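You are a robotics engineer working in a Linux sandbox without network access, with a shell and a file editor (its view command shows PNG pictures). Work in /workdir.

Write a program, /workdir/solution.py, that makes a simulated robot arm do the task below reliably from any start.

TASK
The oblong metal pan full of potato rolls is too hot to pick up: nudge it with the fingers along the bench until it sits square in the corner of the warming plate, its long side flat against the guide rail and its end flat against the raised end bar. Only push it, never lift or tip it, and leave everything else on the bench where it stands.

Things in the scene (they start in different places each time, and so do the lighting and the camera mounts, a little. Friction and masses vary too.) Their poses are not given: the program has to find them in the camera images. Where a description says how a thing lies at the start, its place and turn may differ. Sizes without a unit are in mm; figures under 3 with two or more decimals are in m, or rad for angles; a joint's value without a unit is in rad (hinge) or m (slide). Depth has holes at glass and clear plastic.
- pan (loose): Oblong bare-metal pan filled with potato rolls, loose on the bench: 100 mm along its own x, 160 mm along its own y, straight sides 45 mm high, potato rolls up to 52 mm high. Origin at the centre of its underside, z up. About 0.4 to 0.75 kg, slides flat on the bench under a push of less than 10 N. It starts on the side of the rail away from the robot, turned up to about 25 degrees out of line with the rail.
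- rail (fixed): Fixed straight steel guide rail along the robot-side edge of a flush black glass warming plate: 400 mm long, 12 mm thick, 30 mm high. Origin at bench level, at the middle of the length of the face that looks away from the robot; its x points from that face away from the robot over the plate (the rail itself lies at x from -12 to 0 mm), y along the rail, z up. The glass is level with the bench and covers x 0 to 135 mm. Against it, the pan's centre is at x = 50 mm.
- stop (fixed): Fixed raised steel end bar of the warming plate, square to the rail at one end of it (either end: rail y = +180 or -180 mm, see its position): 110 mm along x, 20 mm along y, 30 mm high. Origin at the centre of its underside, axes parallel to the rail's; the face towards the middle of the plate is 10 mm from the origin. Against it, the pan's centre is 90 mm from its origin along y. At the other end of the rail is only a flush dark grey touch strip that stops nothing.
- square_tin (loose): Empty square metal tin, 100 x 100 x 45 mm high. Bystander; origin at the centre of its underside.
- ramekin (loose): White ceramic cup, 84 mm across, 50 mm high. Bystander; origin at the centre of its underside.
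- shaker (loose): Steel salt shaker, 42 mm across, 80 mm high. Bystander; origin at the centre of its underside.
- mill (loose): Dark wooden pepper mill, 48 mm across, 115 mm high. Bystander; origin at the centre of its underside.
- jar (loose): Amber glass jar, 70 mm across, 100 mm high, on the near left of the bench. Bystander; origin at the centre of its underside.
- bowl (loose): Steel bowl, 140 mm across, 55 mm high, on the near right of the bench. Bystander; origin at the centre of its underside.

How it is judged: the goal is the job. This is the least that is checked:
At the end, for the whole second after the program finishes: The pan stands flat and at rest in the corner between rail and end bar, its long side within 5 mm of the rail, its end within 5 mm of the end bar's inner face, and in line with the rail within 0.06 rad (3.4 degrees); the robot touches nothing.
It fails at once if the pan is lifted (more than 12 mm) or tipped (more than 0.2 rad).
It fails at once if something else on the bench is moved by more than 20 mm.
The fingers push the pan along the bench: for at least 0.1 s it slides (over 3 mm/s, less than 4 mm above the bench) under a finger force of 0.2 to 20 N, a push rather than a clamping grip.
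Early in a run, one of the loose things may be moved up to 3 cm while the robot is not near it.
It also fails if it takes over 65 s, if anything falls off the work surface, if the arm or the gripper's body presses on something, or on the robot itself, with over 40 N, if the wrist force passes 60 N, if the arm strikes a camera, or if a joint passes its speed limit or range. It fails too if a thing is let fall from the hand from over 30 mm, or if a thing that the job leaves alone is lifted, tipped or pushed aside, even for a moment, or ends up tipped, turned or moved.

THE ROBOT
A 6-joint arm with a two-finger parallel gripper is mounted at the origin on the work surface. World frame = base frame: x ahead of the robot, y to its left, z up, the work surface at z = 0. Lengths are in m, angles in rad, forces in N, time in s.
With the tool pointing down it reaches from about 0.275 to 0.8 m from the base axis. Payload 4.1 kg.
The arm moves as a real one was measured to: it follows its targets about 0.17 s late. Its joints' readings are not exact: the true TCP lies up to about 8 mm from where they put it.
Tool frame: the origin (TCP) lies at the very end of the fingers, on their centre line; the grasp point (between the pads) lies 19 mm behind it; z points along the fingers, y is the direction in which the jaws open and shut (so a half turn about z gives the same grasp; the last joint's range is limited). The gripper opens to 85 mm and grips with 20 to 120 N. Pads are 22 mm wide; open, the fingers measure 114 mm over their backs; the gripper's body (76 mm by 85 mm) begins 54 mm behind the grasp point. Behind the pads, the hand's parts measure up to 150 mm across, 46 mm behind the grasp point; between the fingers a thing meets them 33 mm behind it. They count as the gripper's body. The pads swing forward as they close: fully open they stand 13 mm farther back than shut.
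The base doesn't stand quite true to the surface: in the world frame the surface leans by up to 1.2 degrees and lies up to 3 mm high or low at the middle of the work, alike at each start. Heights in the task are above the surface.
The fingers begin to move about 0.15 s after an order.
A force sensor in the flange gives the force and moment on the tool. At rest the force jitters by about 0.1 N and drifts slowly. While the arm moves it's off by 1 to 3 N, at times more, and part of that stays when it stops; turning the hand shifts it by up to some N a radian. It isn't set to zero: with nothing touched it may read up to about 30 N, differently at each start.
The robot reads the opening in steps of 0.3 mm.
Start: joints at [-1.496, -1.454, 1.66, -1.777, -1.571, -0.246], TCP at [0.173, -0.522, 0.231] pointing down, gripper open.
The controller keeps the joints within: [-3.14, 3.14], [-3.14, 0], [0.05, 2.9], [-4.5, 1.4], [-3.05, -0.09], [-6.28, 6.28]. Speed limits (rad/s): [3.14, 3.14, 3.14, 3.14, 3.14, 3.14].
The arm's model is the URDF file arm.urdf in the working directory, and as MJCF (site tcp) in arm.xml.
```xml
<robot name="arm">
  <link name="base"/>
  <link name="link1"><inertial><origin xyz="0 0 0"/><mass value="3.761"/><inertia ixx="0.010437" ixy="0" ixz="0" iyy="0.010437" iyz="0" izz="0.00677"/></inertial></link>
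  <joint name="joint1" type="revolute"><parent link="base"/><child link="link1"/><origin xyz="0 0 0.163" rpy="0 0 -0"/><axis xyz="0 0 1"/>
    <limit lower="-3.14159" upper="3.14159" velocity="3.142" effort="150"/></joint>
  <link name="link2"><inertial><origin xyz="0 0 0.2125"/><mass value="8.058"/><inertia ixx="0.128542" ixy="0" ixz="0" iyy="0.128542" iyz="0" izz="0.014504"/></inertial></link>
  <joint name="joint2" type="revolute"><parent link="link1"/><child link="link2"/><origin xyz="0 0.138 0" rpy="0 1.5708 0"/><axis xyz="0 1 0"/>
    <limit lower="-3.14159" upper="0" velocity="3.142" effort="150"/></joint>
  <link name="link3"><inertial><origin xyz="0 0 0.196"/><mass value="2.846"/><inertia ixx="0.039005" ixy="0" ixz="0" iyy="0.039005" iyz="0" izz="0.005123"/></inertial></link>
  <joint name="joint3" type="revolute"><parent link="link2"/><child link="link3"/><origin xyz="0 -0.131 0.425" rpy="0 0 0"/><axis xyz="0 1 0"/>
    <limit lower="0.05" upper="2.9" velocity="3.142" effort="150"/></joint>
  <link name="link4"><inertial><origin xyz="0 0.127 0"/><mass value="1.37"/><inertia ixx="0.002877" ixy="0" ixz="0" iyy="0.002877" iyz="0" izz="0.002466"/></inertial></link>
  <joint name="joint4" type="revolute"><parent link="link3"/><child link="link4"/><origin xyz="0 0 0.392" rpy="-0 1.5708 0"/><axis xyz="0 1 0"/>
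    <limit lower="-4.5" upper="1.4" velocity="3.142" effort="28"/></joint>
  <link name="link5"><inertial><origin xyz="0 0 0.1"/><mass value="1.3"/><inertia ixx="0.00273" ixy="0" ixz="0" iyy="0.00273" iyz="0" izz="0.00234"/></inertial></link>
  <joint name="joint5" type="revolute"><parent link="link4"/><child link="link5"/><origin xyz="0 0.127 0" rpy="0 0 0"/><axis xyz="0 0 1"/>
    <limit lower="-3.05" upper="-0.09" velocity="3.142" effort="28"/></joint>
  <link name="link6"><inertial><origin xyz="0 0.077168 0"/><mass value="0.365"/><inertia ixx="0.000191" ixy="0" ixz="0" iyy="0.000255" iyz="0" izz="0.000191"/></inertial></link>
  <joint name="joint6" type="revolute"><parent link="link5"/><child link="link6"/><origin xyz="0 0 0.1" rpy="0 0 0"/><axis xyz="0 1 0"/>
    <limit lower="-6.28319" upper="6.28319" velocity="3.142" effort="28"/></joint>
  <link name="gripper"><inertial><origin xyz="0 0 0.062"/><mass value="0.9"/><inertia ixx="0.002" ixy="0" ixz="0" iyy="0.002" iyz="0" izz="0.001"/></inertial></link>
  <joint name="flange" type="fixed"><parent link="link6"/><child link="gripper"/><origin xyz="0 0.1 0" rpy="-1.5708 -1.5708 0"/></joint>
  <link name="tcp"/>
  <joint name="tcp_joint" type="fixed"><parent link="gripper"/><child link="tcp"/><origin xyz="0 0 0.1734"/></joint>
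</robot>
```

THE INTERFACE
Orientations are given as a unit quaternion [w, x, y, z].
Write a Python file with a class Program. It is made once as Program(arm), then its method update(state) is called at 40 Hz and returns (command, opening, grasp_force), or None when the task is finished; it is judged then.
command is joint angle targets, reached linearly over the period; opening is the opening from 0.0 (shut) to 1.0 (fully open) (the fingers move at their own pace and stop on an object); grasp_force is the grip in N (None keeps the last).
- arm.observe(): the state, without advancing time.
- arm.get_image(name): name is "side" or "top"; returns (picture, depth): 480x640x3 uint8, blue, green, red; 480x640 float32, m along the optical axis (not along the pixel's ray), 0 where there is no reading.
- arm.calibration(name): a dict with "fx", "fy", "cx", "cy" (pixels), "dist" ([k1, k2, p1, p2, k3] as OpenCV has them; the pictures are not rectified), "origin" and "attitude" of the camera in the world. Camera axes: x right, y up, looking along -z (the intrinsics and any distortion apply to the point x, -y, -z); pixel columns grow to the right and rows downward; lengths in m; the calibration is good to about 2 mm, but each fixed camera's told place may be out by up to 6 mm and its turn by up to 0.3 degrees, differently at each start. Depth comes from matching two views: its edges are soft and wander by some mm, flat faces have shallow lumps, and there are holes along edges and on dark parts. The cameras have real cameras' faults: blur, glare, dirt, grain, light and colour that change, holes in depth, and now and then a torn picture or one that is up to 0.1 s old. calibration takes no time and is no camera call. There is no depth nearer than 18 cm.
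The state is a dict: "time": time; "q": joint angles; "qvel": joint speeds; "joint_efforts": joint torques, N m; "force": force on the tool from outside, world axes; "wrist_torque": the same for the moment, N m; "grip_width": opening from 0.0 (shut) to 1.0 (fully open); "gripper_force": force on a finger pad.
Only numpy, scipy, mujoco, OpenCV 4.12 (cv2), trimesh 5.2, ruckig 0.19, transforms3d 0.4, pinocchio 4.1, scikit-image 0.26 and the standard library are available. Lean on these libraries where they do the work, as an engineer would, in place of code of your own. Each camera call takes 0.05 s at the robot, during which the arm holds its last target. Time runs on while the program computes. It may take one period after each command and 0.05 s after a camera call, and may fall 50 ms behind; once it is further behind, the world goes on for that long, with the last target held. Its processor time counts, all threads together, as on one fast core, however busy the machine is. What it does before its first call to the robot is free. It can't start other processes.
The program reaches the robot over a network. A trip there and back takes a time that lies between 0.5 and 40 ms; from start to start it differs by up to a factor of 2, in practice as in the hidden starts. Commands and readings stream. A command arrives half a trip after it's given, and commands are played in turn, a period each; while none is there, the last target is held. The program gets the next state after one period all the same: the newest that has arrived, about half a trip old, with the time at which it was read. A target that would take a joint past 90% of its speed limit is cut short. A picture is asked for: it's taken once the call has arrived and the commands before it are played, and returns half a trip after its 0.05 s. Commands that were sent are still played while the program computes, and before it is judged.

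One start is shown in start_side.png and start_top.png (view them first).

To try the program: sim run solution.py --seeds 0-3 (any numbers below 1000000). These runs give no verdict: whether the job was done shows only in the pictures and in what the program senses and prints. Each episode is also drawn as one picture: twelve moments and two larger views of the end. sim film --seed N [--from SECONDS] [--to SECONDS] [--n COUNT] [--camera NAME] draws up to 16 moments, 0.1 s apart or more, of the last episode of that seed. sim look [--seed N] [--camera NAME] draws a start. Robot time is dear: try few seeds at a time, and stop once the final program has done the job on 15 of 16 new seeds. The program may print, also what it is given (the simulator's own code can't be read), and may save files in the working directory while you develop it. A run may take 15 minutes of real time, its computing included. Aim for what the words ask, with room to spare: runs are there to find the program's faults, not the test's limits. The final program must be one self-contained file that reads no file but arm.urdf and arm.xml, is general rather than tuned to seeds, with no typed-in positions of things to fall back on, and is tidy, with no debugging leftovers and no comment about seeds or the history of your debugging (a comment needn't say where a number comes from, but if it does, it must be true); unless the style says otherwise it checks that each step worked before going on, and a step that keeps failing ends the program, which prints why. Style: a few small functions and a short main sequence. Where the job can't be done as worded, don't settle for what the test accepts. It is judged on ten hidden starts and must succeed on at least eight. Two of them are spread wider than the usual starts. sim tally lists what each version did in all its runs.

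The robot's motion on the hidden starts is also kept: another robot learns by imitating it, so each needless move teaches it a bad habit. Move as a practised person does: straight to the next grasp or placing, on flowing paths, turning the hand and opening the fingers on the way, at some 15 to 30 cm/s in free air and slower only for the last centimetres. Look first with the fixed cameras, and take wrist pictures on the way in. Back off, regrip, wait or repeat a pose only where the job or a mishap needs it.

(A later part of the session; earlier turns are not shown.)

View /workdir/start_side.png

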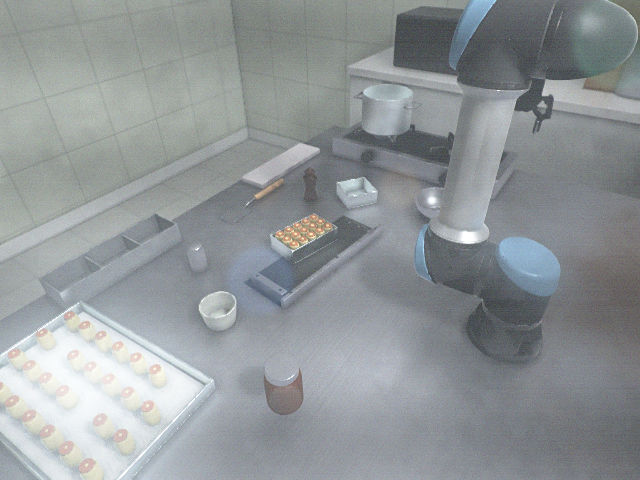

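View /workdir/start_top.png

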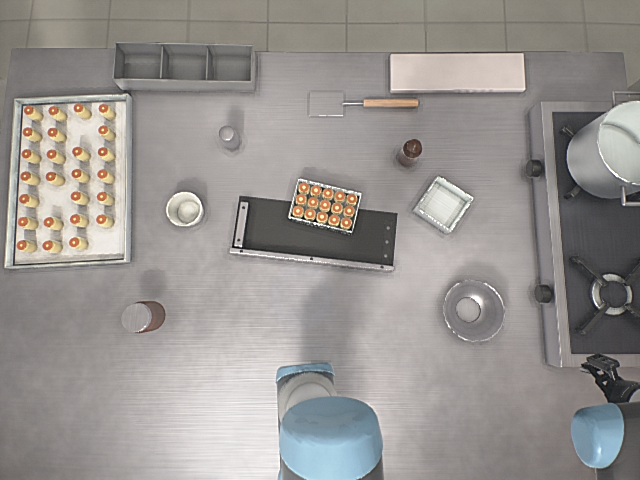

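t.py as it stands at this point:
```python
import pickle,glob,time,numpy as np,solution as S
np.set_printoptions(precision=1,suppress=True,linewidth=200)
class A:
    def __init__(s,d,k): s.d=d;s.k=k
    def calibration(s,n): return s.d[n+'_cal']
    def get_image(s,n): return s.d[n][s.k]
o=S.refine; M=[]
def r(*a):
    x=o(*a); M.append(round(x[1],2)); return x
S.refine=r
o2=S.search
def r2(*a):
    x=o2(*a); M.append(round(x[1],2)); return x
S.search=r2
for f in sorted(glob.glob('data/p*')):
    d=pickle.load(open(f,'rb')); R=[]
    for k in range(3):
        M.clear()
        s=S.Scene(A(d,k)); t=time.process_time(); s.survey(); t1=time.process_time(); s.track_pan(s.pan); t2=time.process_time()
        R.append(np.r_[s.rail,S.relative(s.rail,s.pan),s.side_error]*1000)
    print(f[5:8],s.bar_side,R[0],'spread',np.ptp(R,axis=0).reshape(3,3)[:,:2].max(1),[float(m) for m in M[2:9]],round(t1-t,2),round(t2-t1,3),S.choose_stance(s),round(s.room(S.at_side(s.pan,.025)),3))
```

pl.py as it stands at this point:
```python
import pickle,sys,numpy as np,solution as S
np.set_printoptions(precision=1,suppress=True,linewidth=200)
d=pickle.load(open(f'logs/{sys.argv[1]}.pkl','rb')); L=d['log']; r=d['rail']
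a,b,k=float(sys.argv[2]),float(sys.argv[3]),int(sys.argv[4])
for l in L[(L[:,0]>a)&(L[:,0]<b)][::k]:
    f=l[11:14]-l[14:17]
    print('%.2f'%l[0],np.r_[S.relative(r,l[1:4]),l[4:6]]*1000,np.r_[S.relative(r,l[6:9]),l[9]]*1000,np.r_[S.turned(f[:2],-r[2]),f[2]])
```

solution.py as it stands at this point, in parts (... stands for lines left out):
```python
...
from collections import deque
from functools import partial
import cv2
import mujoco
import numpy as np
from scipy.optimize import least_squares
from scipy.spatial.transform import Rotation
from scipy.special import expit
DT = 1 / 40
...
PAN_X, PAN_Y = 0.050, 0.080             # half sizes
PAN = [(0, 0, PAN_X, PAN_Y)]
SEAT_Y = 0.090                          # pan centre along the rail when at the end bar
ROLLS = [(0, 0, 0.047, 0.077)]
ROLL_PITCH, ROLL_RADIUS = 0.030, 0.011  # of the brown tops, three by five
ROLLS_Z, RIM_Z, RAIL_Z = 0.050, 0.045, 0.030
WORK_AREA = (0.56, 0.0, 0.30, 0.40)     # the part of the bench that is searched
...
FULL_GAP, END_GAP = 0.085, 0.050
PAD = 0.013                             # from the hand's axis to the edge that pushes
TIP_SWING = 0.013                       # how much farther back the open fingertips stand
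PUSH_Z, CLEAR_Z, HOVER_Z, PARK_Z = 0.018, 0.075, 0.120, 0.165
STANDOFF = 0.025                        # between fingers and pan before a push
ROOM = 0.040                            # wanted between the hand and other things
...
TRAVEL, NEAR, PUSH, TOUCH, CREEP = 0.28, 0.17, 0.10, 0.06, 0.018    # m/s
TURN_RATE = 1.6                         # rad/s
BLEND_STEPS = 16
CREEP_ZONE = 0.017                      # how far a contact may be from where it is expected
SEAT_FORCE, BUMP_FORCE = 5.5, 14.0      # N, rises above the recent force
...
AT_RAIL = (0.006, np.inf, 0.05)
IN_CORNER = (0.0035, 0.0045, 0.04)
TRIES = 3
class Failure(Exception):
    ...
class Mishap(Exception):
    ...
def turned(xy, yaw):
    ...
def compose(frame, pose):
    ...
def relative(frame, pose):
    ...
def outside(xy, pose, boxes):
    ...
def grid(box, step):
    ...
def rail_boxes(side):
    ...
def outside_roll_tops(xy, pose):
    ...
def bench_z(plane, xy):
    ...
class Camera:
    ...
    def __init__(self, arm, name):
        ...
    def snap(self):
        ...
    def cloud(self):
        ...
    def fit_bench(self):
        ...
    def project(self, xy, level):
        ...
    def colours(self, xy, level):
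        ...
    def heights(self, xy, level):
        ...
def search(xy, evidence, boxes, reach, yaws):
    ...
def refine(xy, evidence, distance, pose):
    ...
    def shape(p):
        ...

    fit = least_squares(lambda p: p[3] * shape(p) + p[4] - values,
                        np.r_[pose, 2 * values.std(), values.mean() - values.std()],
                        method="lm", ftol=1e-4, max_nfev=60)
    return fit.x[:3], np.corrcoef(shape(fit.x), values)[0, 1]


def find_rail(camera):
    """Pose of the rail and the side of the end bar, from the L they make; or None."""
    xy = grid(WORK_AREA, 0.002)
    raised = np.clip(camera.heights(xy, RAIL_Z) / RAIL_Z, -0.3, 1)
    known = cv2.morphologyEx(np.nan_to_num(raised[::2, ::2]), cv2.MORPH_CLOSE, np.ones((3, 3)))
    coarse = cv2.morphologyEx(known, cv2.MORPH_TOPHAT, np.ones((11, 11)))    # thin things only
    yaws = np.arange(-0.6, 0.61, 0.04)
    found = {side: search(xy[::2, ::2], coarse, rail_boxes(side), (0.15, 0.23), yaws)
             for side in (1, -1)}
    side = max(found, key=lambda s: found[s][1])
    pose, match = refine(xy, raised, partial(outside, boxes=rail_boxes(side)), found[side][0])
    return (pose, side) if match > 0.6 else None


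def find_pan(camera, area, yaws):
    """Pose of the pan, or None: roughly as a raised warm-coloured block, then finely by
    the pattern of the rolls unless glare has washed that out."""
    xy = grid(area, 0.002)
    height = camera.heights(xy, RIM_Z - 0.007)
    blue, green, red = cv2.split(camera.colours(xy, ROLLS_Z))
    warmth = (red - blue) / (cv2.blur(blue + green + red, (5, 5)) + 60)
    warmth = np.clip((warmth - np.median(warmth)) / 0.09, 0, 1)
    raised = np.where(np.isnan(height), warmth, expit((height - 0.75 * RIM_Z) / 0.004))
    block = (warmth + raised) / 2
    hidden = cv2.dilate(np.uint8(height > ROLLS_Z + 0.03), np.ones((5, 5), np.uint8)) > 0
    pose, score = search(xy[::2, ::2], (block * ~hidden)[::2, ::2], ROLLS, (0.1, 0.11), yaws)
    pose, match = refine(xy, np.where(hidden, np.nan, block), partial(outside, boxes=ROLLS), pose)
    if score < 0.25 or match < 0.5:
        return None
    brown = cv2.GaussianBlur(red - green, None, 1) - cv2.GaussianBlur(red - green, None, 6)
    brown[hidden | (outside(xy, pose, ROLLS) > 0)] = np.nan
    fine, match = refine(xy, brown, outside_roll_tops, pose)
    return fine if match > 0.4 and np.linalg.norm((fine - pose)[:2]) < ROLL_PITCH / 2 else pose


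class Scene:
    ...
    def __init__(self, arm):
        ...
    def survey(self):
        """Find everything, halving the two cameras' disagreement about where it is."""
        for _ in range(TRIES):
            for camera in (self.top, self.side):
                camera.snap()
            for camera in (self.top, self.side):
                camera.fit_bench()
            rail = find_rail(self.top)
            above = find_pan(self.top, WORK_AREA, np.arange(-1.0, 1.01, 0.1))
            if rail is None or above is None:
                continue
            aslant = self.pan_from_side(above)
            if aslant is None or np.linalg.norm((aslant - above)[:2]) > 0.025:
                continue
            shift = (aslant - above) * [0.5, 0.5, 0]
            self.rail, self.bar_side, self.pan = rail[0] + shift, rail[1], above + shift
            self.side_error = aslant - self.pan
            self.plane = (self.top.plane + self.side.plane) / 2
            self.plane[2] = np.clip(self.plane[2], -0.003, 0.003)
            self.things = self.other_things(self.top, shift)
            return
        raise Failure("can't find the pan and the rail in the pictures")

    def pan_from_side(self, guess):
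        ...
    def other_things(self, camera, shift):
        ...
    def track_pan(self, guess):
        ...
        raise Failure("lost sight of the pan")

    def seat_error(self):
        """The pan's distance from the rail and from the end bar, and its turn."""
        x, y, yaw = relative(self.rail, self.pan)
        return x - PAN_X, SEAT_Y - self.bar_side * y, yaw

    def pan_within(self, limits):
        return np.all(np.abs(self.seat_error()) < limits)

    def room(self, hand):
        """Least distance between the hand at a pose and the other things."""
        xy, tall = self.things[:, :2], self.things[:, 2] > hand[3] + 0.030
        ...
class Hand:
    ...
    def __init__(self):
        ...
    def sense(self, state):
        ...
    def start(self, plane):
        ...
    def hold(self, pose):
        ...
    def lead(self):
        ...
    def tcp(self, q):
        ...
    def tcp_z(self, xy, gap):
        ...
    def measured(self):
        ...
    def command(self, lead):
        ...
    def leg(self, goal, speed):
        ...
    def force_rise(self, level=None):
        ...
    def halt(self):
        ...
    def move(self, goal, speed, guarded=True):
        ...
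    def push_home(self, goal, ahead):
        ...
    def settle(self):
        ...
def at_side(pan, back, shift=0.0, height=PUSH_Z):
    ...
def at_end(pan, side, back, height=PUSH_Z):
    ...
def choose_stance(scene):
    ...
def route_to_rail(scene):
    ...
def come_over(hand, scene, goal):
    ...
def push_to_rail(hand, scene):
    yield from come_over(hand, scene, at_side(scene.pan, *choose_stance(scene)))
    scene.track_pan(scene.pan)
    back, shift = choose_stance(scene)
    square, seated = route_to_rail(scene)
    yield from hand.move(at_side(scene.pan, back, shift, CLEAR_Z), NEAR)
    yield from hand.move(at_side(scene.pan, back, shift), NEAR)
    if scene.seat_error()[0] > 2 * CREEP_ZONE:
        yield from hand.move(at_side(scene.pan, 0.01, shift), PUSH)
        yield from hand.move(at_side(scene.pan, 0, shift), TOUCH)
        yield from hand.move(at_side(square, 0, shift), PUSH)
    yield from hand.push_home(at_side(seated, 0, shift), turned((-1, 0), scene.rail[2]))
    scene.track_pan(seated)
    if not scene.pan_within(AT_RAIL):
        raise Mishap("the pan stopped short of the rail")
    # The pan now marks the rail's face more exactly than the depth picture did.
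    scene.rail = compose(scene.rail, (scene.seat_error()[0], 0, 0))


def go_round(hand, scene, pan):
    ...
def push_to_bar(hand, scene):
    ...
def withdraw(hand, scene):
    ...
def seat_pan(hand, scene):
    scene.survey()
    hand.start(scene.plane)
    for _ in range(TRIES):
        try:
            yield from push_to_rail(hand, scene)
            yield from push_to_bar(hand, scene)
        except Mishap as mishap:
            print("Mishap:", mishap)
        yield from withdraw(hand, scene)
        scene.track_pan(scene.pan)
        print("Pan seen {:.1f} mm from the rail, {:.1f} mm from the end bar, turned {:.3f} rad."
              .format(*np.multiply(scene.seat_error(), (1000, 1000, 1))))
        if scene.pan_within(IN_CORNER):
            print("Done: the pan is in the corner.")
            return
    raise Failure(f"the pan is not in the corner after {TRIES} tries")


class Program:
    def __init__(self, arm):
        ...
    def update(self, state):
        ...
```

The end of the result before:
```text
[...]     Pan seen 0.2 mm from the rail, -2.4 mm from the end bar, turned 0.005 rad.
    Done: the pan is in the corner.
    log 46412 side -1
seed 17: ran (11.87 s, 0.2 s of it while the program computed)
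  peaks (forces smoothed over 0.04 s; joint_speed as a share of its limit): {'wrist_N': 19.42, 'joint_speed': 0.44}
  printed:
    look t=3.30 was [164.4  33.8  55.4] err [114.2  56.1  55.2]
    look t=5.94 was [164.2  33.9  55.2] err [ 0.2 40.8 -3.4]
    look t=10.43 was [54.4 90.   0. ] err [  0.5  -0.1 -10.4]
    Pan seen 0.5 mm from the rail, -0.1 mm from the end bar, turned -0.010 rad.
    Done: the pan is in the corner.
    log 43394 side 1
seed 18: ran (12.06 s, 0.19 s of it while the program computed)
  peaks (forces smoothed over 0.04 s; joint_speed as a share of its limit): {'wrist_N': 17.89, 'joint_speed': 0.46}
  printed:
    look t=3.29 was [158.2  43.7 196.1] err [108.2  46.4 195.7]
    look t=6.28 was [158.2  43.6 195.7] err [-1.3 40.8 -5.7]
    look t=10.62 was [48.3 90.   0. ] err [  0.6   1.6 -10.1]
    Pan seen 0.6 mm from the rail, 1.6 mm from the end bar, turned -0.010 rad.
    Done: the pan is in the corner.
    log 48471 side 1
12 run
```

```bash
cd /workdir; cat > t3.py <<'E'
import pickle,glob,cv2,numpy as np,solution as S
for f in sorted(glob.glob('data/p*')):
    d=pickle.load(open(f,'rb'))
    for n in('top','side'):
        G=np.array([cv2.GaussianBlur(x[0].mean(-1),None,1.5) for x in d[n]]); G/=G.mean((1,2),keepdims=True)
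        D=np.array([x[1] for x in d[n]])
        e=abs(np.diff(G-np.median(G,0),axis=2)).mean(2); ed=(abs(D-np.median(D,0))>.03).mean(2)
        for k in range(3):
            if np.percentile(e[k],90)>2*np.median(np.percentile(e,90,axis=1)): print(f[5:8],n,k,np.percentile(e[k],90),np.percentile(ed,90,axis=1)); cv2.imwrite('torn.png',np.hstack([d[n][k][0],d[n][k-1][0]]))
for f in sorted(glob.glob('logs/*')):
    d=pickle.load(open(f,'rb')); L=d['log']; t1=d['looks'][1][0]; pan=d['looks'][1][3]; r=d['rail']
    pts=np.array([[a*.013,b] for a in(-1,1) for b in (0,.012)])
    def fing(l): return np.vstack([l[1:3]+S.turned(np.c_[pts[:,0],s*(l[5]/2+pts[:,1])],l[3]) for s in(1,-1)])
    x=S.relative(r,L[L[:,0]>=t1][0,1:4])[0]-.063; pan=S.compose(r,(x,S.relative(r,pan)[1],0))
    yaw0=L[L[:,0]>=t1][0,3]; dy=abs(L[:,3]-yaw0); k=(L[:,0]>t1)&(dy>.1)&(dy<1.5)
    cp=min(S.outside(fing(l),pan,S.PAN).min() for l in L[k])
    cr=min(S.outside(fing(l),S.compose(r,(x-.05,0,0)),S.rail_boxes(d['side'])).min() for l in L[L[:,0]>t1])
    print(f,'pan clr %.1f rail clr %.1f'%(cp*1e3,cr*1e3),'q6',L[:,-1].min().round(2),L[:,-1].max().round(2))
v=np.linalg.norm(np.diff(L[:,[1,2,4]],axis=0),axis=1)/np.diff(L[:,0]); print((v[::4]*100).round(0))
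E
python3 t3.py
```

```text
p14 top 1 0.004497088469927268 [0.025     0.021875  0.0234375]
p15 side 1 0.0006832878185271213 [0.0921875 0.0890625 0.0953125]
p17 top 1 0.0011326845610949703 [0.040625  0.0390625 0.04375  ]
p20 top 1 0.005642534588496697 [0.03125    0.04234375 0.0328125 ]
p20 side 1 0.00026345118911909267 [0.1203125 0.1171875 0.115625 ]
p22 top 1 0.005159095051686156 [0.025      0.02984375 0.0234375 ]
p24 side 1 0.0010466533456521777 [0.1046875 0.1046875 0.1078125]
p25 side 1 0.0031352830357135467 [0.1171875 0.1234375 0.1234375]
p26 top 1 0.0013201015969807163 [0.03140625 0.034375   0.0328125 ]
p27 side 1 0.0003020962354990623 [0.084375  0.0875    0.0859375]
p28 side 1 0.0013525275614216042 [0.096875 0.09375  0.096875]
p30 top 1 0.0024342444396412625 [0.0296875 0.0265625 0.025    ]
p3_ side 1 0.0006215213160916908 [0.0703125  0.075      0.07671875]
p5_ top 1 0.0012578213707272986 [0.025      0.03125    0.02671875]
p8_ top 1 0.002190987753606508 [0.0421875  0.0390625  0.03921875]
p9_ top 1 0.002931383005683434 [0.02515625 0.0265625  0.0265625 ]
p9_ side 1 0.002979775685544118 [0.08296875 0.08125    0.0796875 ]
logs/42777.pkl pan clr 13.8 rail clr 10.2 q6 -0.25 1.43
logs/43050.pkl pan clr 13.8 rail clr 10.2 q6 -0.56 0.9
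logs/43394.pkl pan clr 13.8 rail clr 10.2 q6 -0.26 1.32
logs/44829.pkl pan clr 13.4 rail clr 10.1 q6 -1.65 -0.03
logs/45128.pkl pan clr 13.8 rail clr 10.3 q6 -0.25 1.32
logs/46412.pkl pan clr 13.5 rail clr 10.3 q6 -1.85 -0.2
logs/46519.pkl pan clr 13.5 rail clr 10.2 q6 -1.84 0.12
logs/46765.pkl pan clr 13.4 rail clr 10.2 q6 -0.31 1.41
logs/47248.pkl pan clr 13.8 rail clr 10.1 q6 -0.25 1.19
logs/48471.pkl pan clr 13.8 rail clr 10.2 q6 -0.27 1.36
logs/49388.pkl pan clr 13.8 rail clr 10.1 q6 -1.8 -0.24
logs/50209.pkl pan clr 13.8 rail clr 10.3 q6 -1.65 0.0
[ 0.  0.  2. 10. 20. 25. 27. 28. 28. 28. 28. 28. 28. 28. 28. 28. 28. 28.
 28. 28. 28. 28. 28. 28. 28. 28. 28. 28. 28. 28. 28. 26. 14. 10. 13. 15.
 16. 16. 13.  9.  7.  7.  8.  9. 10. 10. 10. 10.  9.  6.  4.  2.  2.  2.
  2.  2.  2.  2.  2.  1.  1.  2.  6. 12. 14. 16. 16. 16. 14. 11. 10. 10.
 10. 12. 15. 15. 11.  8.  7.  7.  7.  9. 10. 10. 10. 10. 10. 10.  8.  5.
  3.  2.  2.  2.  2.  2.  2.  2.  2.  2.  0.  1.  1.  5. 11. 18. 23. 26.
 27. 22. 13.]
```

```bash
cd /workdir; python3 - <<'E'
s=open('solution.py').read()
def rep(a,b):
    global s
    assert s.count(a)==1,a
    s=s.replace(a,b)
def between(a,b,new):
    global s
    i=s.index(a); j=s.index(b,i) if b else len(s)
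    s=s[:i]+new+s[j:]
between("def find_rail(","def find_pan",'''def find_rail(camera):
    """Pose of the rail and the side of the end bar, from the L they make, or None.
    Takes a second picture, which has to agree with the first."""
    xy = grid(WORK_AREA, 0.002)
    maps = [np.clip(camera.heights(xy, RAIL_Z) / RAIL_Z, -0.3, 1)]
    camera.snap()
    maps.append(np.clip(camera.heights(xy, RAIL_Z) / RAIL_Z, -0.3, 1))
    known = cv2.morphologyEx(np.nan_to_num(maps[0][::2, ::2]), cv2.MORPH_CLOSE, np.ones((3, 3)))
    thin = cv2.morphologyEx(known, cv2.MORPH_TOPHAT, np.ones((11, 11)))
    yaws = np.arange(-0.6, 0.61, 0.04)
    found = {side: search(xy[::2, ::2], thin, rail_boxes(side), (0.15, 0.23), yaws)
             for side in (1, -1)}
    side = max(found, key=lambda s: found[s][1])
    outline = partial(outside, boxes=rail_boxes(side))
    poses, matches = zip(*(refine(xy, raised, outline, found[side][0]) for raised in maps))
    if min(matches) < 0.6 or np.linalg.norm((poses[0] - poses[1])[:2]) > 0.007:
        return None
    return np.mean(poses, axis=0), side


''')
between("    def pan_within(","    def room",'''    def pan_seen_within(self, limits, guess):
        """Look whether the pan is that near its seat. A single picture may be torn, so it
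        takes two to say no."""
        for _ in range(2):
            self.track_pan(guess)
            x, y, yaw = self.seat_error()
            if min(x, y) > -0.01 and np.all(np.less((x, y, abs(yaw)), limits)):
                return True
        return False

''')
rep('''    scene.track_pan(seated)
    if not scene.pan_within(AT_RAIL):''','''    if not scene.pan_seen_within(AT_RAIL, seated):''')
rep('''        scene.track_pan(scene.pan)
        print("Pan seen''','''        done = scene.pan_seen_within(IN_CORNER, scene.pan)
        print("Pan seen''')
rep("        if scene.pan_within(IN_CORNER):","        if done:")
rep('''            yield from push_to_rail(hand, scene)
            yield from push_to_bar(hand, scene)
        except Mishap as mishap:
''','''            yield from push_to_rail(hand, scene)
            yield from push_to_bar(hand, scene)
        except Mishap as mishap:
''')
open('solution.py','w').write(s)
E
OMP_NUM_THREADS=1 python3 t.py | awk '{print $1,$2}' | tr '\n' ' '
cat > away.py <<'E'

_seat=seat_pan
def seat_pan(hand, scene):
    yield from _seat(hand, scene)
    print('finished at',hand.state['time'])
    yield from hand.move(np.r_[.2,-.45,hand.lead[2],.25,.05],.4,False)
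    yield from hand.settle()
    yield from hand.settle()
E
cat > f1.py <<'E'

# stale survey (pan moved before the second look) and blocked corner
_s=Scene.survey
def _sv(s):
    _s(s); a=s.rail[0]*1e4
    s.pan=s.pan+[.03*np.cos(a),.03*np.sin(a),.1]
    s.things=np.vstack([s.things,[np.r_[compose(s.rail,(.16,-s.bar_side*y,0))[:2],.026] for y in (.06,.09,.12,.15)]])
Scene.survey=_sv
_c=choose_stance
def choose_stance(scene): return (STANDOFF,0.012)
E
cat > f2.py <<'E'

# first shove the pan to beside the bar's tip, then start afresh
_s0=seat_pan
def seat_pan(hand, scene):
    scene.survey(); hand.start(scene.plane); side=scene.bar_side
    x,y,a=relative(scene.rail,scene.pan)
    yield from come_over(hand,scene,at_end(scene.pan,side,.025))
    yield from hand.move(at_end(scene.pan,side,.025),NEAR)
    yield from hand.move(at_end(scene.pan,side,-(0.075-side*y)),.05)
    yield from withdraw(hand,scene)
    yield from hand.move(np.r_[.2,-.45,0,.25,.085],.4,False)
    yield from hand.settle(); yield from hand.settle()
    yield from _s0(hand,scene)
E
rm logs/*
cat solution.py f1.py away.py tail.py > dev.py; sim run dev.py --seeds 19-21 | grep -v drawn
cat solution.py f2.py away.py tail.py > dev.py; sim run dev.py --seeds 5,6,9,18 | grep -v drawn
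cat > v5.py <<'E'
import pickle,glob,cv2,numpy as np,solution as S
class A:
    def __init__(s,d): s.d=d
    def calibration(s,n): return s.d[n+'_cal']
    def get_image(s,n): return s.d[n]
L=[]
for f in sorted(glob.glob('logs/*')):
    d=pickle.load(open(f,'rb')); c=S.Camera(A(d),'top'); c.snap(); c.fit_bench(); r,side=S.find_rail(c)
    p=S.relative(r,S.find_pan(c,S.WORK_AREA,np.arange(-1,1,.1))); print(f,np.round([p[0]*1e3-50,90-side*p[1]*1e3,p[2]],3))
    g=S.grid((0.05,side*.1,.08,.11),.0005); col=c.colours(r[:2]+S.turned(g,r[2]),.04)
    L.append(np.clip(col*100/col.mean(),0,255).astype('u1')[::-1,::-1])
L+=[L[0]*0]*(-len(L)%4)
cv2.imwrite('b.png',np.vstack([np.hstack(L[i:i+4]) for i in range(0,len(L),4)]))
E
python3 v5.py
```

View /workdir/b.png

```text
p0_ -1 p10 1 p11 -1 p12 -1 p13 -1 p14 1 p15 1 p16 -1 p17 1 p18 1 p19 1 p1_ -1 p20 1 p21 1 p22 1 p23 -1 p24 -1 p25 -1 p26 -1 p27 1 p28 -1 p29 -1 p2_ -1 p30 1 p31 -1 p3_ -1 p4_ 1 p5_ -1 p6_ -1 p7_ 1 p8_ 1 p9_ 1 seed 19: ran (16.11 s, 0.2 s of it while the program computed)
  peaks (forces smoothed over 0.04 s; joint_speed as a share of its limit): {'wrist_N': 19.97, 'joint_speed': 0.44}
  printed:
    look t=3.64 was [151.2  53.   51.7] err [ 95.6  66.5 -49.6]
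    look t=6.92 was [145.6  23.5 -49.6] err [ 0.6 47.9  5.8]
    look t=12.38 was [44. 90.  0.] err [ 0.4 -0.5 -2.1]
    Pan seen 0.4 mm from the rail, -0.5 mm from the end bar, turned -0.002 rad.
    Done: the pan is in the corner.
    finished at 12.3833
    log 48769 side 1
seed 20: ran (15.82 s, 0.2 s of it while the program computed)
  peaks (forces smoothed over 0.04 s; joint_speed as a share of its limit): {'wrist_N': 22.8, 'joint_speed': 0.43}
  printed:
    look t=3.23 was [135.6 -22.  367.9] err [ 69.7 137.4 268.8]
    look t=6.07 was [119.7 -47.4 268.8] err [  1.3 128.9  -0.8]
    look t=12.34 was [45.8 90.   0. ] err [ 0.   4.1 -5.1]
    Pan seen 0.0 mm from the rail, 4.1 mm from the end bar, turned -0.005 rad.
    Done: the pan is in the corner.
    finished at 12.3417
    log 50280 side 1
seed 21: ran (14.7 s, 0.2 s of it while the program computed)
  peaks (forces smoothed over 0.04 s; joint_speed as a share of its limit): {'wrist_N': 19.98, 'joint_speed': 0.43}
  printed:
    look t=3.04 was [ 136.3    9.8 -128.7] err [  74.8   52.3 -227.9]
    look t=5.83 was [ 124.8   37.7 -227.9] err [-0.3 40.9  3.7]
    look t=11.31 was [49. 90.  0.] err [  0.7  -0.8 -10. ]
    Pan seen 0.7 mm from the rail, -0.8 mm from the end bar, turned -0.010 rad.
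    Done: the pan is in the corner.
    finished at 11.3083
    log 47397 side 1
3 run
seed 5: ran (22.42 s, 0.4 s of it while the program computed)
  peaks (forces smoothed over 0.04 s; joint_speed as a share of its limit): {'wrist_N': 17.58, 'joint_speed': 0.44}
  printed:
    look t=11.32 was [166.5  64.1 -96. ] err [116.2  25.7 -96.1]
    look t=14.27 was [166.2  64.3 -96.1] err [ 0.9 39.2  4.6]
    look t=18.76 was [49. 90.  0.] err [  1.1   2.1 -11.5]
    Pan seen 1.1 mm from the rail, 2.1 mm from the end bar, turned -0.012 rad.
    Done: the pan is in the corner.
    finished at 18.7583
    log 49073 side 1
seed 6: ran (21.52 s, 0.38 s of it while the program computed)
  peaks (forces smoothed over 0.04 s; joint_speed as a share of its limit): {'wrist_N': 19.9, 'joint_speed': 0.44}
  printed:
    look t=10.78 was [ 178.1   66.1 -387.1] err [ 127.8   23.5 -390.4]
    look t=13.68 was [ 177.8   66.5 -390.4] err [ 1.6 36.2  3.3]
    look t=18.03 was [50.2 90.   0. ] err [ 0.3 -0.8 -3.7]
    Pan seen 0.3 mm from the rail, -0.8 mm from the end bar, turned -0.004 rad.
    Done: the pan is in the corner.
    finished at 18.0333
    log 52725 side 1
seed 9: ran (21.97 s, 0.38 s of it while the program computed)
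  peaks (forces smoothed over 0.04 s; joint_speed as a share of its limit): {'wrist_N': 20.81, 'joint_speed': 0.44}
  printed:
    look t=11.07 was [ 162.8   71.  -173.4] err [ 112.8   18.9 -174.5]
    look t=14.16 was [ 162.8   71.1 -174.5] err [  2.   38.1 -15.6]
    look t=18.38 was [44.3 90.   0. ] err [  0.2   1.2 -14. ]
    Pan seen 0.2 mm from the rail, 1.2 mm from the end bar, turned -0.014 rad.
    Done: the pan is in the corner.
    finished at 18.375
    log 47255 side 1
seed 18: ran (21.35 s, 0.39 s of it while the program computed)
  peaks (forces smoothed over 0.04 s; joint_speed as a share of its limit): {'wrist_N': 19.33, 'joint_speed': 0.6}
  printed:
    look t=10.70 was [155.1  67.7 193.1] err [105.   22.2 193.4]
    look t=13.62 was [155.   67.8 193.4] err [-0.1 40.2  1.3]
    look t=17.86 was [48.1 90.   0. ] err [0.5 2.5 2.1]
    Pan seen 0.5 mm from the rail, 2.5 mm from the end bar, turned 0.002 rad.
    Done: the pan is in the corner.
    finished at 17.8583
    log 48507 side 1
4 run
Traceback (most recent call last):
  File "/workdir/v5.py", line 8, in <module>
    d=pickle.load(open(f,'rb')); c=S.Camera(A(d),'top'); c.snap(); c.fit_bench(); r,side=S.find_rail(c)
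                                                                                  ^^^^^^
TypeError: cannot unpack non-iterable NoneType object
```

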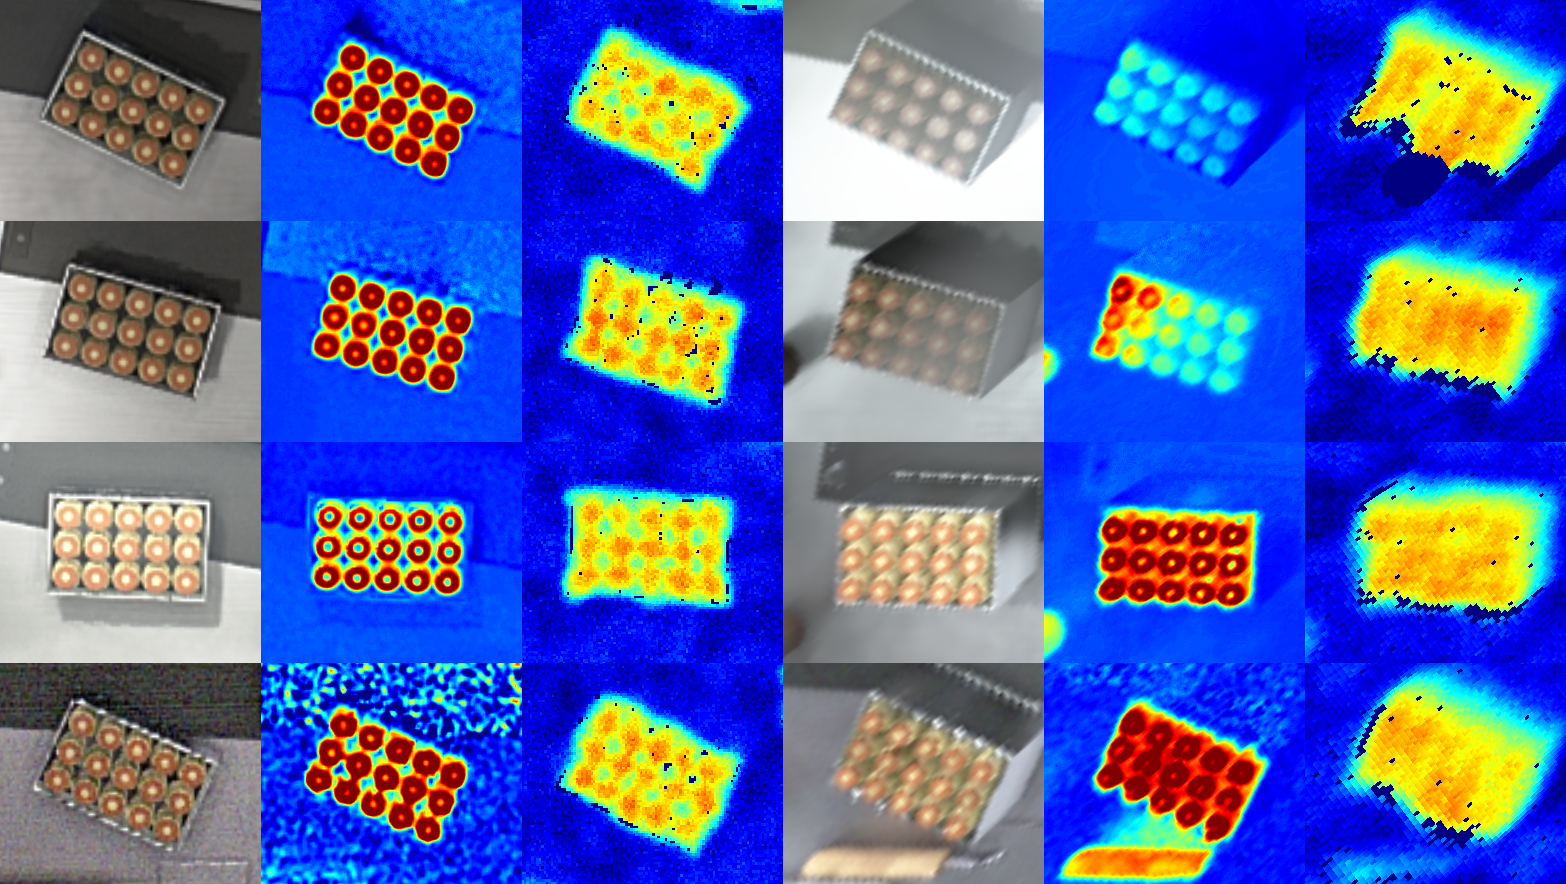

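```bash
cd /workdir; python3 - <<'E'
s=open('solution.py').read()
def rep(a,b):
    global s
    assert s.count(a)==1,a
    s=s.replace(a,b)
rep("def find_rail(camera):","def find_rail(camera, pan):")
rep('''    maps = [np.clip(camera.heights(xy, RAIL_Z) / RAIL_Z, -0.3, 1)]
    camera.snap()
    maps.append(np.clip(camera.heights(xy, RAIL_Z) / RAIL_Z, -0.3, 1))
''','''    first = camera.heights(xy, RAIL_Z)
    camera.snap()
    maps = np.clip(np.array([first, camera.heights(xy, RAIL_Z)]) / RAIL_Z, -0.3, 1)
    maps[:, outside(xy, pan, PAN) < 0.005] = np.nan
''')
rep('''    known = cv2.morphologyEx(np.nan_to_num(maps[0][::2, ::2]), cv2.MORPH_CLOSE, np.ones((3, 3)))
    thin = cv2.morphologyEx(known, cv2.MORPH_TOPHAT, np.ones((11, 11)))
''','''    thin = cv2.morphologyEx(np.nan_to_num(maps[0, ::2, ::2]), cv2.MORPH_TOPHAT, np.ones((11, 11)))
''')
rep('''            rail = find_rail(self.top)
''','')
rep('''            if rail is None or above is None:
                continue
            aslant = self.pan_from_side(above)
            if aslant is None or np''','''            if above is None:
                continue
            rail, aslant = find_rail(self.top, above), self.pan_from_side(above)
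            if rail is None or aslant is None or np''')
open('solution.py','w').write(s)
E
sed -i 's/r,side=S.find_rail(c)/pp=S.find_pan(c,S.WORK_AREA,np.arange(-1,1,.1)); r,side=S.find_rail(c,pp)/' v5.py; python3 v5.py; OMP_NUM_THREADS=1 python3 t.py | cut -c1-150; python3 pl.py 50280 10.9 11.5 1
```

View /workdir/b.png

```text
logs/47255.pkl [ 2.136 -2.116 -0.019]
logs/47397.pkl [ 0.886 -0.378 -0.004]
logs/48507.pkl [-0.174  2.526 -0.01 ]
logs/48769.pkl [ 1.076  0.842 -0.012]
logs/49073.pkl [ 0.637 -0.187 -0.012]
logs/50280.pkl [-0.281  1.23  -0.002]
logs/52725.pkl [ 1.377  0.702 -0.003]
p0_ -1 [ 463.9   38.1   33.1  144.9   23.1 -182.6    2.     1.9    1.1] spread [0.8 1.5 0.1] [0.88, 0.45, 0.78, 0.86, 0.86, 0.86, 0.93] 0.22 0.018 (0.
p10 1 [ 470.5   -2.2  121.4  158.2   46.7 -167.6   -2.8    2.1    6. ] spread [0.7 0.7 0.1] [0.81, 0.76, 0.48, 0.87, 0.87, 0.83, 0.93] 0.22 0.02 (0.02
p11 -1 [ 464.   -65.2 -141.5  152.8   32.8 -297.7    1.5    4.7    2.8] spread [1.8 2.  0.1] [0.88, 0.45, 0.71, 0.83, 0.83, 0.79, 0.9] 0.21 0.019 (0.0
p12 -1 [502.8  45.5 -99.4 136.   32.2  17.3  -3.3  -2.7   2.4] spread [1.8 2.2 0.2] [0.89, 0.47, 0.74, 0.91, 0.91, 0.88, 0.94] 0.22 0.018 (0.025, 0) 0
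p13 -1 [ 447.7   47.5 -120.8  127.8   -9.2  -35.2    1.     0.5    5.7] spread [1.7 3.  0.1] [0.87, 0.51, 0.8, 0.91, 0.91, 0.83, 0.94] 0.21 0.018 (0.0
p14 1 [ 431.6 -126.2  138.4  151.4   -9.8 -218.4    3.4   -3.6   -0.8] spread [2.8 2.5 0.1] [0.87, 0.75, 0.47, 0.86, 0.86, 0.85, 0.92] 0.23 0.018 (0.0
p15 1 [ 428.4  -11.9 -174.8  161.   -46.2  -98.4    0.1   -0.6   -3.5] spread [1.3 1.3 0. ] [0.89, 0.74, 0.46, 0.85, 0.85, 0.7, 0.9] 0.21 0.019 (0.025
p16 -1 [462.3 -42.5 -69.4 150.3  44.3 142.6   3.9   0.2   2. ] spread [0.4 1.5 0.3] [0.87, 0.5, 0.74, 0.88, 0.88, 0.85, 0.92] 0.21 0.018 (0.025, 0) 0.
p17 1 [433.8  -9.1 -52.7 164.4  33.8  55.7   2.   -0.8  -0.4] spread [1.2 1.4 0.3] [0.9, 0.72, 0.44, 0.87, 0.87, 0.81, 0.92] 0.2 0.017 (0.025, 0) 0.09
p18 1 [ 486.1  -56.  -166.4  158.2   43.6  195.9   -0.3    1.5    3. ] spread [2.1 1.7 0.2] [0.69, 0.76, 0.46, 0.89, 0.89, 0.83, 0.93] 0.21 0.018 (0.0
p19 1 [ 487.1   47.6 -179.9  145.8   23.3  -49.3    1.    -1.7   -0.4] spread [1.2 1.4 0.2] [0.89, 0.73, 0.44, 0.88, 0.88, 0.87, 0.92] 0.21 0.018 (0.0
p1_ -1 [ 505.9  -27.7 -167.8  149.3   -6.8  394.8    1.     1.3    0.7] spread [0.6 1.4 0.1] [0.88, 0.49, 0.78, 0.88, 0.88, 0.86, 0.93] 0.22 0.018 (0.
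p20 1 [501.9 -97.6   4.1 119.5 -47.3 270.4   1.5   3.2   1.4] spread [1.2 1.1 0.2] [0.87, 0.75, 0.49, 0.85, 0.85, 0.83, 0.93] 0.21 0.02 (0.025, 0) 0.0
p21 1 [ 474.8 -102.3 -168.5  124.4   37.7 -230.6   -4.6   -3.    -4.2] spread [1.3 0.7 0.2] [0.86, 0.74, 0.46, 0.9, 0.9, 0.8, 0.9] 0.21 0.02 (0.025, 0
p22 1 [437.7  -6.1  58.  132.1 -28.4 -65.    1.7  -0.4   0.9] spread [1.1 1.1 0.1] [0.89, 0.76, 0.47, 0.89, 0.89, 0.84, 0.94] 0.2 0.018 (0.025, 0) 0.0
p23 -1 [ 425.9   64.  -166.4  139.1  -19.    39.8   -2.1    3.7    9.9] spread [1.2 1.2 0.1] [0.88, 0.47, 0.76, 0.85, 0.85, 0.85, 0.92] 0.21 0.018 (0.
p24 -1 [ 499.2  -81.2   -0.2  117.6   30.2 -381.5   -0.4   -0.5    0.2] spread [1.5 3.  0.4] [0.89, 0.47, 0.75, 0.85, 0.85, 0.82, 0.9] 0.21 0.017 (0.0
p25 -1 [480.3 -50.3 -49.5 154.6 -36.4  82.1   2.4  -1.   -9.6] spread [2.3 3.7 0.4] [0.89, 0.46, 0.75, 0.86, 0.86, 0.89, 0.94] 0.2 0.018 (0.025, 0) 0.
p26 -1 [ 467.6 -103.3  -69.4  159.9  -20.4  213.2   -5.     2.7   -3.2] spread [0.7 1.  0.2] [0.85, 0.45, 0.75, 0.86, 0.86, 0.84, 0.93] 0.2 0.018 (0.0
p27 1 [422.8 -87.5  84.6 140.8 -30.6  39.8   3.9  -0.3  10.1] spread [0.7 1.4 0.5] [0.88, 0.75, 0.44, 0.86, 0.86, 0.83, 0.94] 0.21 0.021 (0.025, 0) 0.
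p28 -1 [451.2 -60.  -95.  159.2  14.4 292.6  -4.3   4.7  -6.9] spread [1.5 1.3 0.2] [0.89, 0.47, 0.76, 0.88, 0.88, 0.9, 0.95] 0.2 0.018 (0.025, 0) 0.0
p29 -1 [ 481.9  -29.5 -180.2  119.3   45.5 -273.3   -0.3    0.1   -4.2] spread [0.7 0.6 0.1] [0.9, 0.45, 0.71, 0.86, 0.86, 0.47, 0.85] 0.21 0.018 (0.0
p2_ -1 [ 461.8  -70.5 -200.7  115.8   21.6  308.8   -0.1   -0.     3.4] spread [1.8 0.8 0.1] [0.88, 0.49, 0.78, 0.88, 0.88, 0.83, 0.94] 0.21 0.018 (0.
p30 1 [458.4  26.5  37.8 133.3   0.7  93.7   8.    1.4   1.8] spread [0.5 0.4 0.2] [0.89, 0.76, 0.46, 0.87, 0.87, 0.86, 0.93] 0.21 0.018 (0.025, 0) 0.
p31 -1 [ 508.2  -69.1   -5.9  125.6  -11.9 -187.9   -2.5   -2.8    5.3] spread [0.6 1.1 0.1] [0.88, 0.47, 0.79, 0.88, 0.88, 0.83, 0.9] 0.21 0.025 (0.0
p3_ -1 [ 451.8    8.5  193.2  154.8  -22.4 -319.9   -0.    -3.1    0.4] spread [2.3 2.2 0.2] [0.84, 0.47, 0.72, 0.84, 0.84, 0.83, 0.93] 0.21 0.018 (0.
p4_ 1 [489.4  30.6 -99.7 163.6  42.6 -80.4  -0.5   2.3   2.8] spread [1.8 1.9 0.1] [0.88, 0.74, 0.47, 0.86, 0.86, 0.77, 0.9] 0.22 0.023 (0.025, 0) 0.0
p5_ -1 [ 518.7  -48.3 -167.1  156.    47.3  390.5   -2.2    2.8    2.3] spread [1.  1.6 0.2] [0.85, 0.49, 0.77, 0.87, 0.87, 0.82, 0.91] 0.2 0.017 (0.0
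p6_ -1 [ 492.9  -37.9 -105.7  137.6   -1.   414.3   -0.7    5.6    1.7] spread [1.6 2.2 0.3] [0.84, 0.5, 0.78, 0.89, 0.89, 0.91, 0.95] 0.21 0.018 (0.0
p7_ 1 [ 526.  -123.7  -45.9  164.2   31.9 -383.    -2.7    4.9   -1.7] spread [2.8 2.6 0.2] [0.87, 0.77, 0.51, 0.86, 0.86, 0.76, 0.86] 0.21 0.018 (0.0
p8_ 1 [ 450.    53.6  110.7  124.7   32.8 -202.7   -2.9    0.4   -0.2] spread [2.  1.4 0.1] [0.88, 0.77, 0.46, 0.9, 0.9, 0.85, 0.93] 0.2 0.016 (0.025,
p9_ 1 [ 464.8  -37.7 -190.1  131.3  -34.1  145.6    5.1    2.1    2.3] spread [1.3 1.1 0.3] [0.72, 0.73, 0.43, 0.84, 0.84, 0.84, 0.95] 0.22 0.022 (0.0
10.92 [  45.9   -9.7 1570.7   18.1   49.9] [   45.8    -5.8 -4712.4    18. ] [-0.4  0.4 -0. ]
10.94 [  45.9   -9.2 1570.7   18.1   49.9] [   45.8    -5.3 -4712.4    18. ] [-0.   0.2  0.2]
10.97 [  45.9   -8.8 1570.7   18.1   49.9] [   45.8    -4.9 -4712.4    18. ] [ 0.2 -0.4 -0.2]
10.99 [  45.9   -8.3 1570.7   18.1   49.9] [   45.8    -4.4 -4712.4    18. ] [-0.3 -0.3 -0.3]
11.02 [  45.9   -7.9 1570.7   18.1   49.9] [   45.8    -3.9 -4712.4    18. ] [ 0.  0. -0.]
11.04 [  45.9   -7.4 1570.7   18.1   49.9] [   45.8    -3.5 -4712.4    18. ] [-0.6 -0.4 -0.2]
11.07 [  45.9   -6.9 1570.7   18.1   49.9] [   45.8    -3.  -4712.4    18. ] [-0.9 -0.5 -0.2]
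11.09 [  45.9   -6.5 1570.7   18.1   49.9] [   45.8    -2.6 -4712.4    18. ] [-0.9 -0.8 -0. ]
11.12 [  45.9   -6.  1570.7   18.1   49.9] [   45.8    -2.1 -4712.4    18. ] [-0.5 -0.5  0.4]
11.14 [  45.9   -5.6 1570.7   18.1   49.9] [   45.8    -1.7 -4712.4    18. ] [-0.4  0.   0.1]
11.17 [  45.9   -5.1 1570.7   18.1   49.9] [   45.8    -1.2 -4712.4    18. ] [-0.3  0.3  0.5]
11.19 [  45.9   -4.7 1570.7   18.1   49.9] [   45.8    -0.8 -4712.4    18. ] [-0.2 -0.2  0.7]
11.22 [  45.9   -4.2 1570.7   18.1   49.9] [   45.8    -0.3 -4712.4    18. ] [-0.4  0.1  0.9]
11.24 [  45.9   -3.8 1570.7   18.1   49.9] [   45.8     0.1 -4712.4    18. ] [ 0.7 -3.7  0.2]
11.27 [  46.    -3.6 1570.6   18.2   49.9] [   45.8     0.6 -4712.4    18. ] [ 0.6 -8.6 -2. ]
11.29 [  46.    -3.6 1570.3   18.2   49.9] [   46.     -4.6 -4712.4    18.3] [  0.9 -11.7  -1.4]
11.32 [  46.    -3.5 1570.1   18.3   49.9] [   46.     -4.6 -4712.4    18.3] [  1.3 -15.2  -0.8]
11.34 [  46.1   -3.4 1570.    18.4   49.9] [   46.     -4.6 -4712.4    18.3] [  1.6 -17.8  -0.8]
11.37 [  46.1   -3.3 1569.7   18.5   49.9] [   46.     -4.8 -4712.4    18.5] [  1.7 -19.1  -0.8]
11.39 [  46.2   -3.5 1569.8   18.6   49.9] [   46.     -5.2 -4712.4    18.7] [  1.1 -15.1  -1.2]
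11.42 [  46.1   -3.7 1569.8   18.6   49.9] [   46.     -5.8 -4712.4    19.2] [  0.6 -10.6  -1.9]
11.44 [  46.1   -3.8 1569.9   18.5   49.9] [   46.     -6.7 -4712.4    19.9] [ 0.1 -6.5 -2.4]
11.47 [  46.    -3.9 1570.    18.4   49.9] [   46.     -7.9 -4712.4    20.9] [-0.1 -1.4 -2.9]
11.49 [  45.9   -4.  1570.2   18.3   49.9] [   46.     -9.5 -4712.4    22.2] [-0.5  1.4 -2.1]
```

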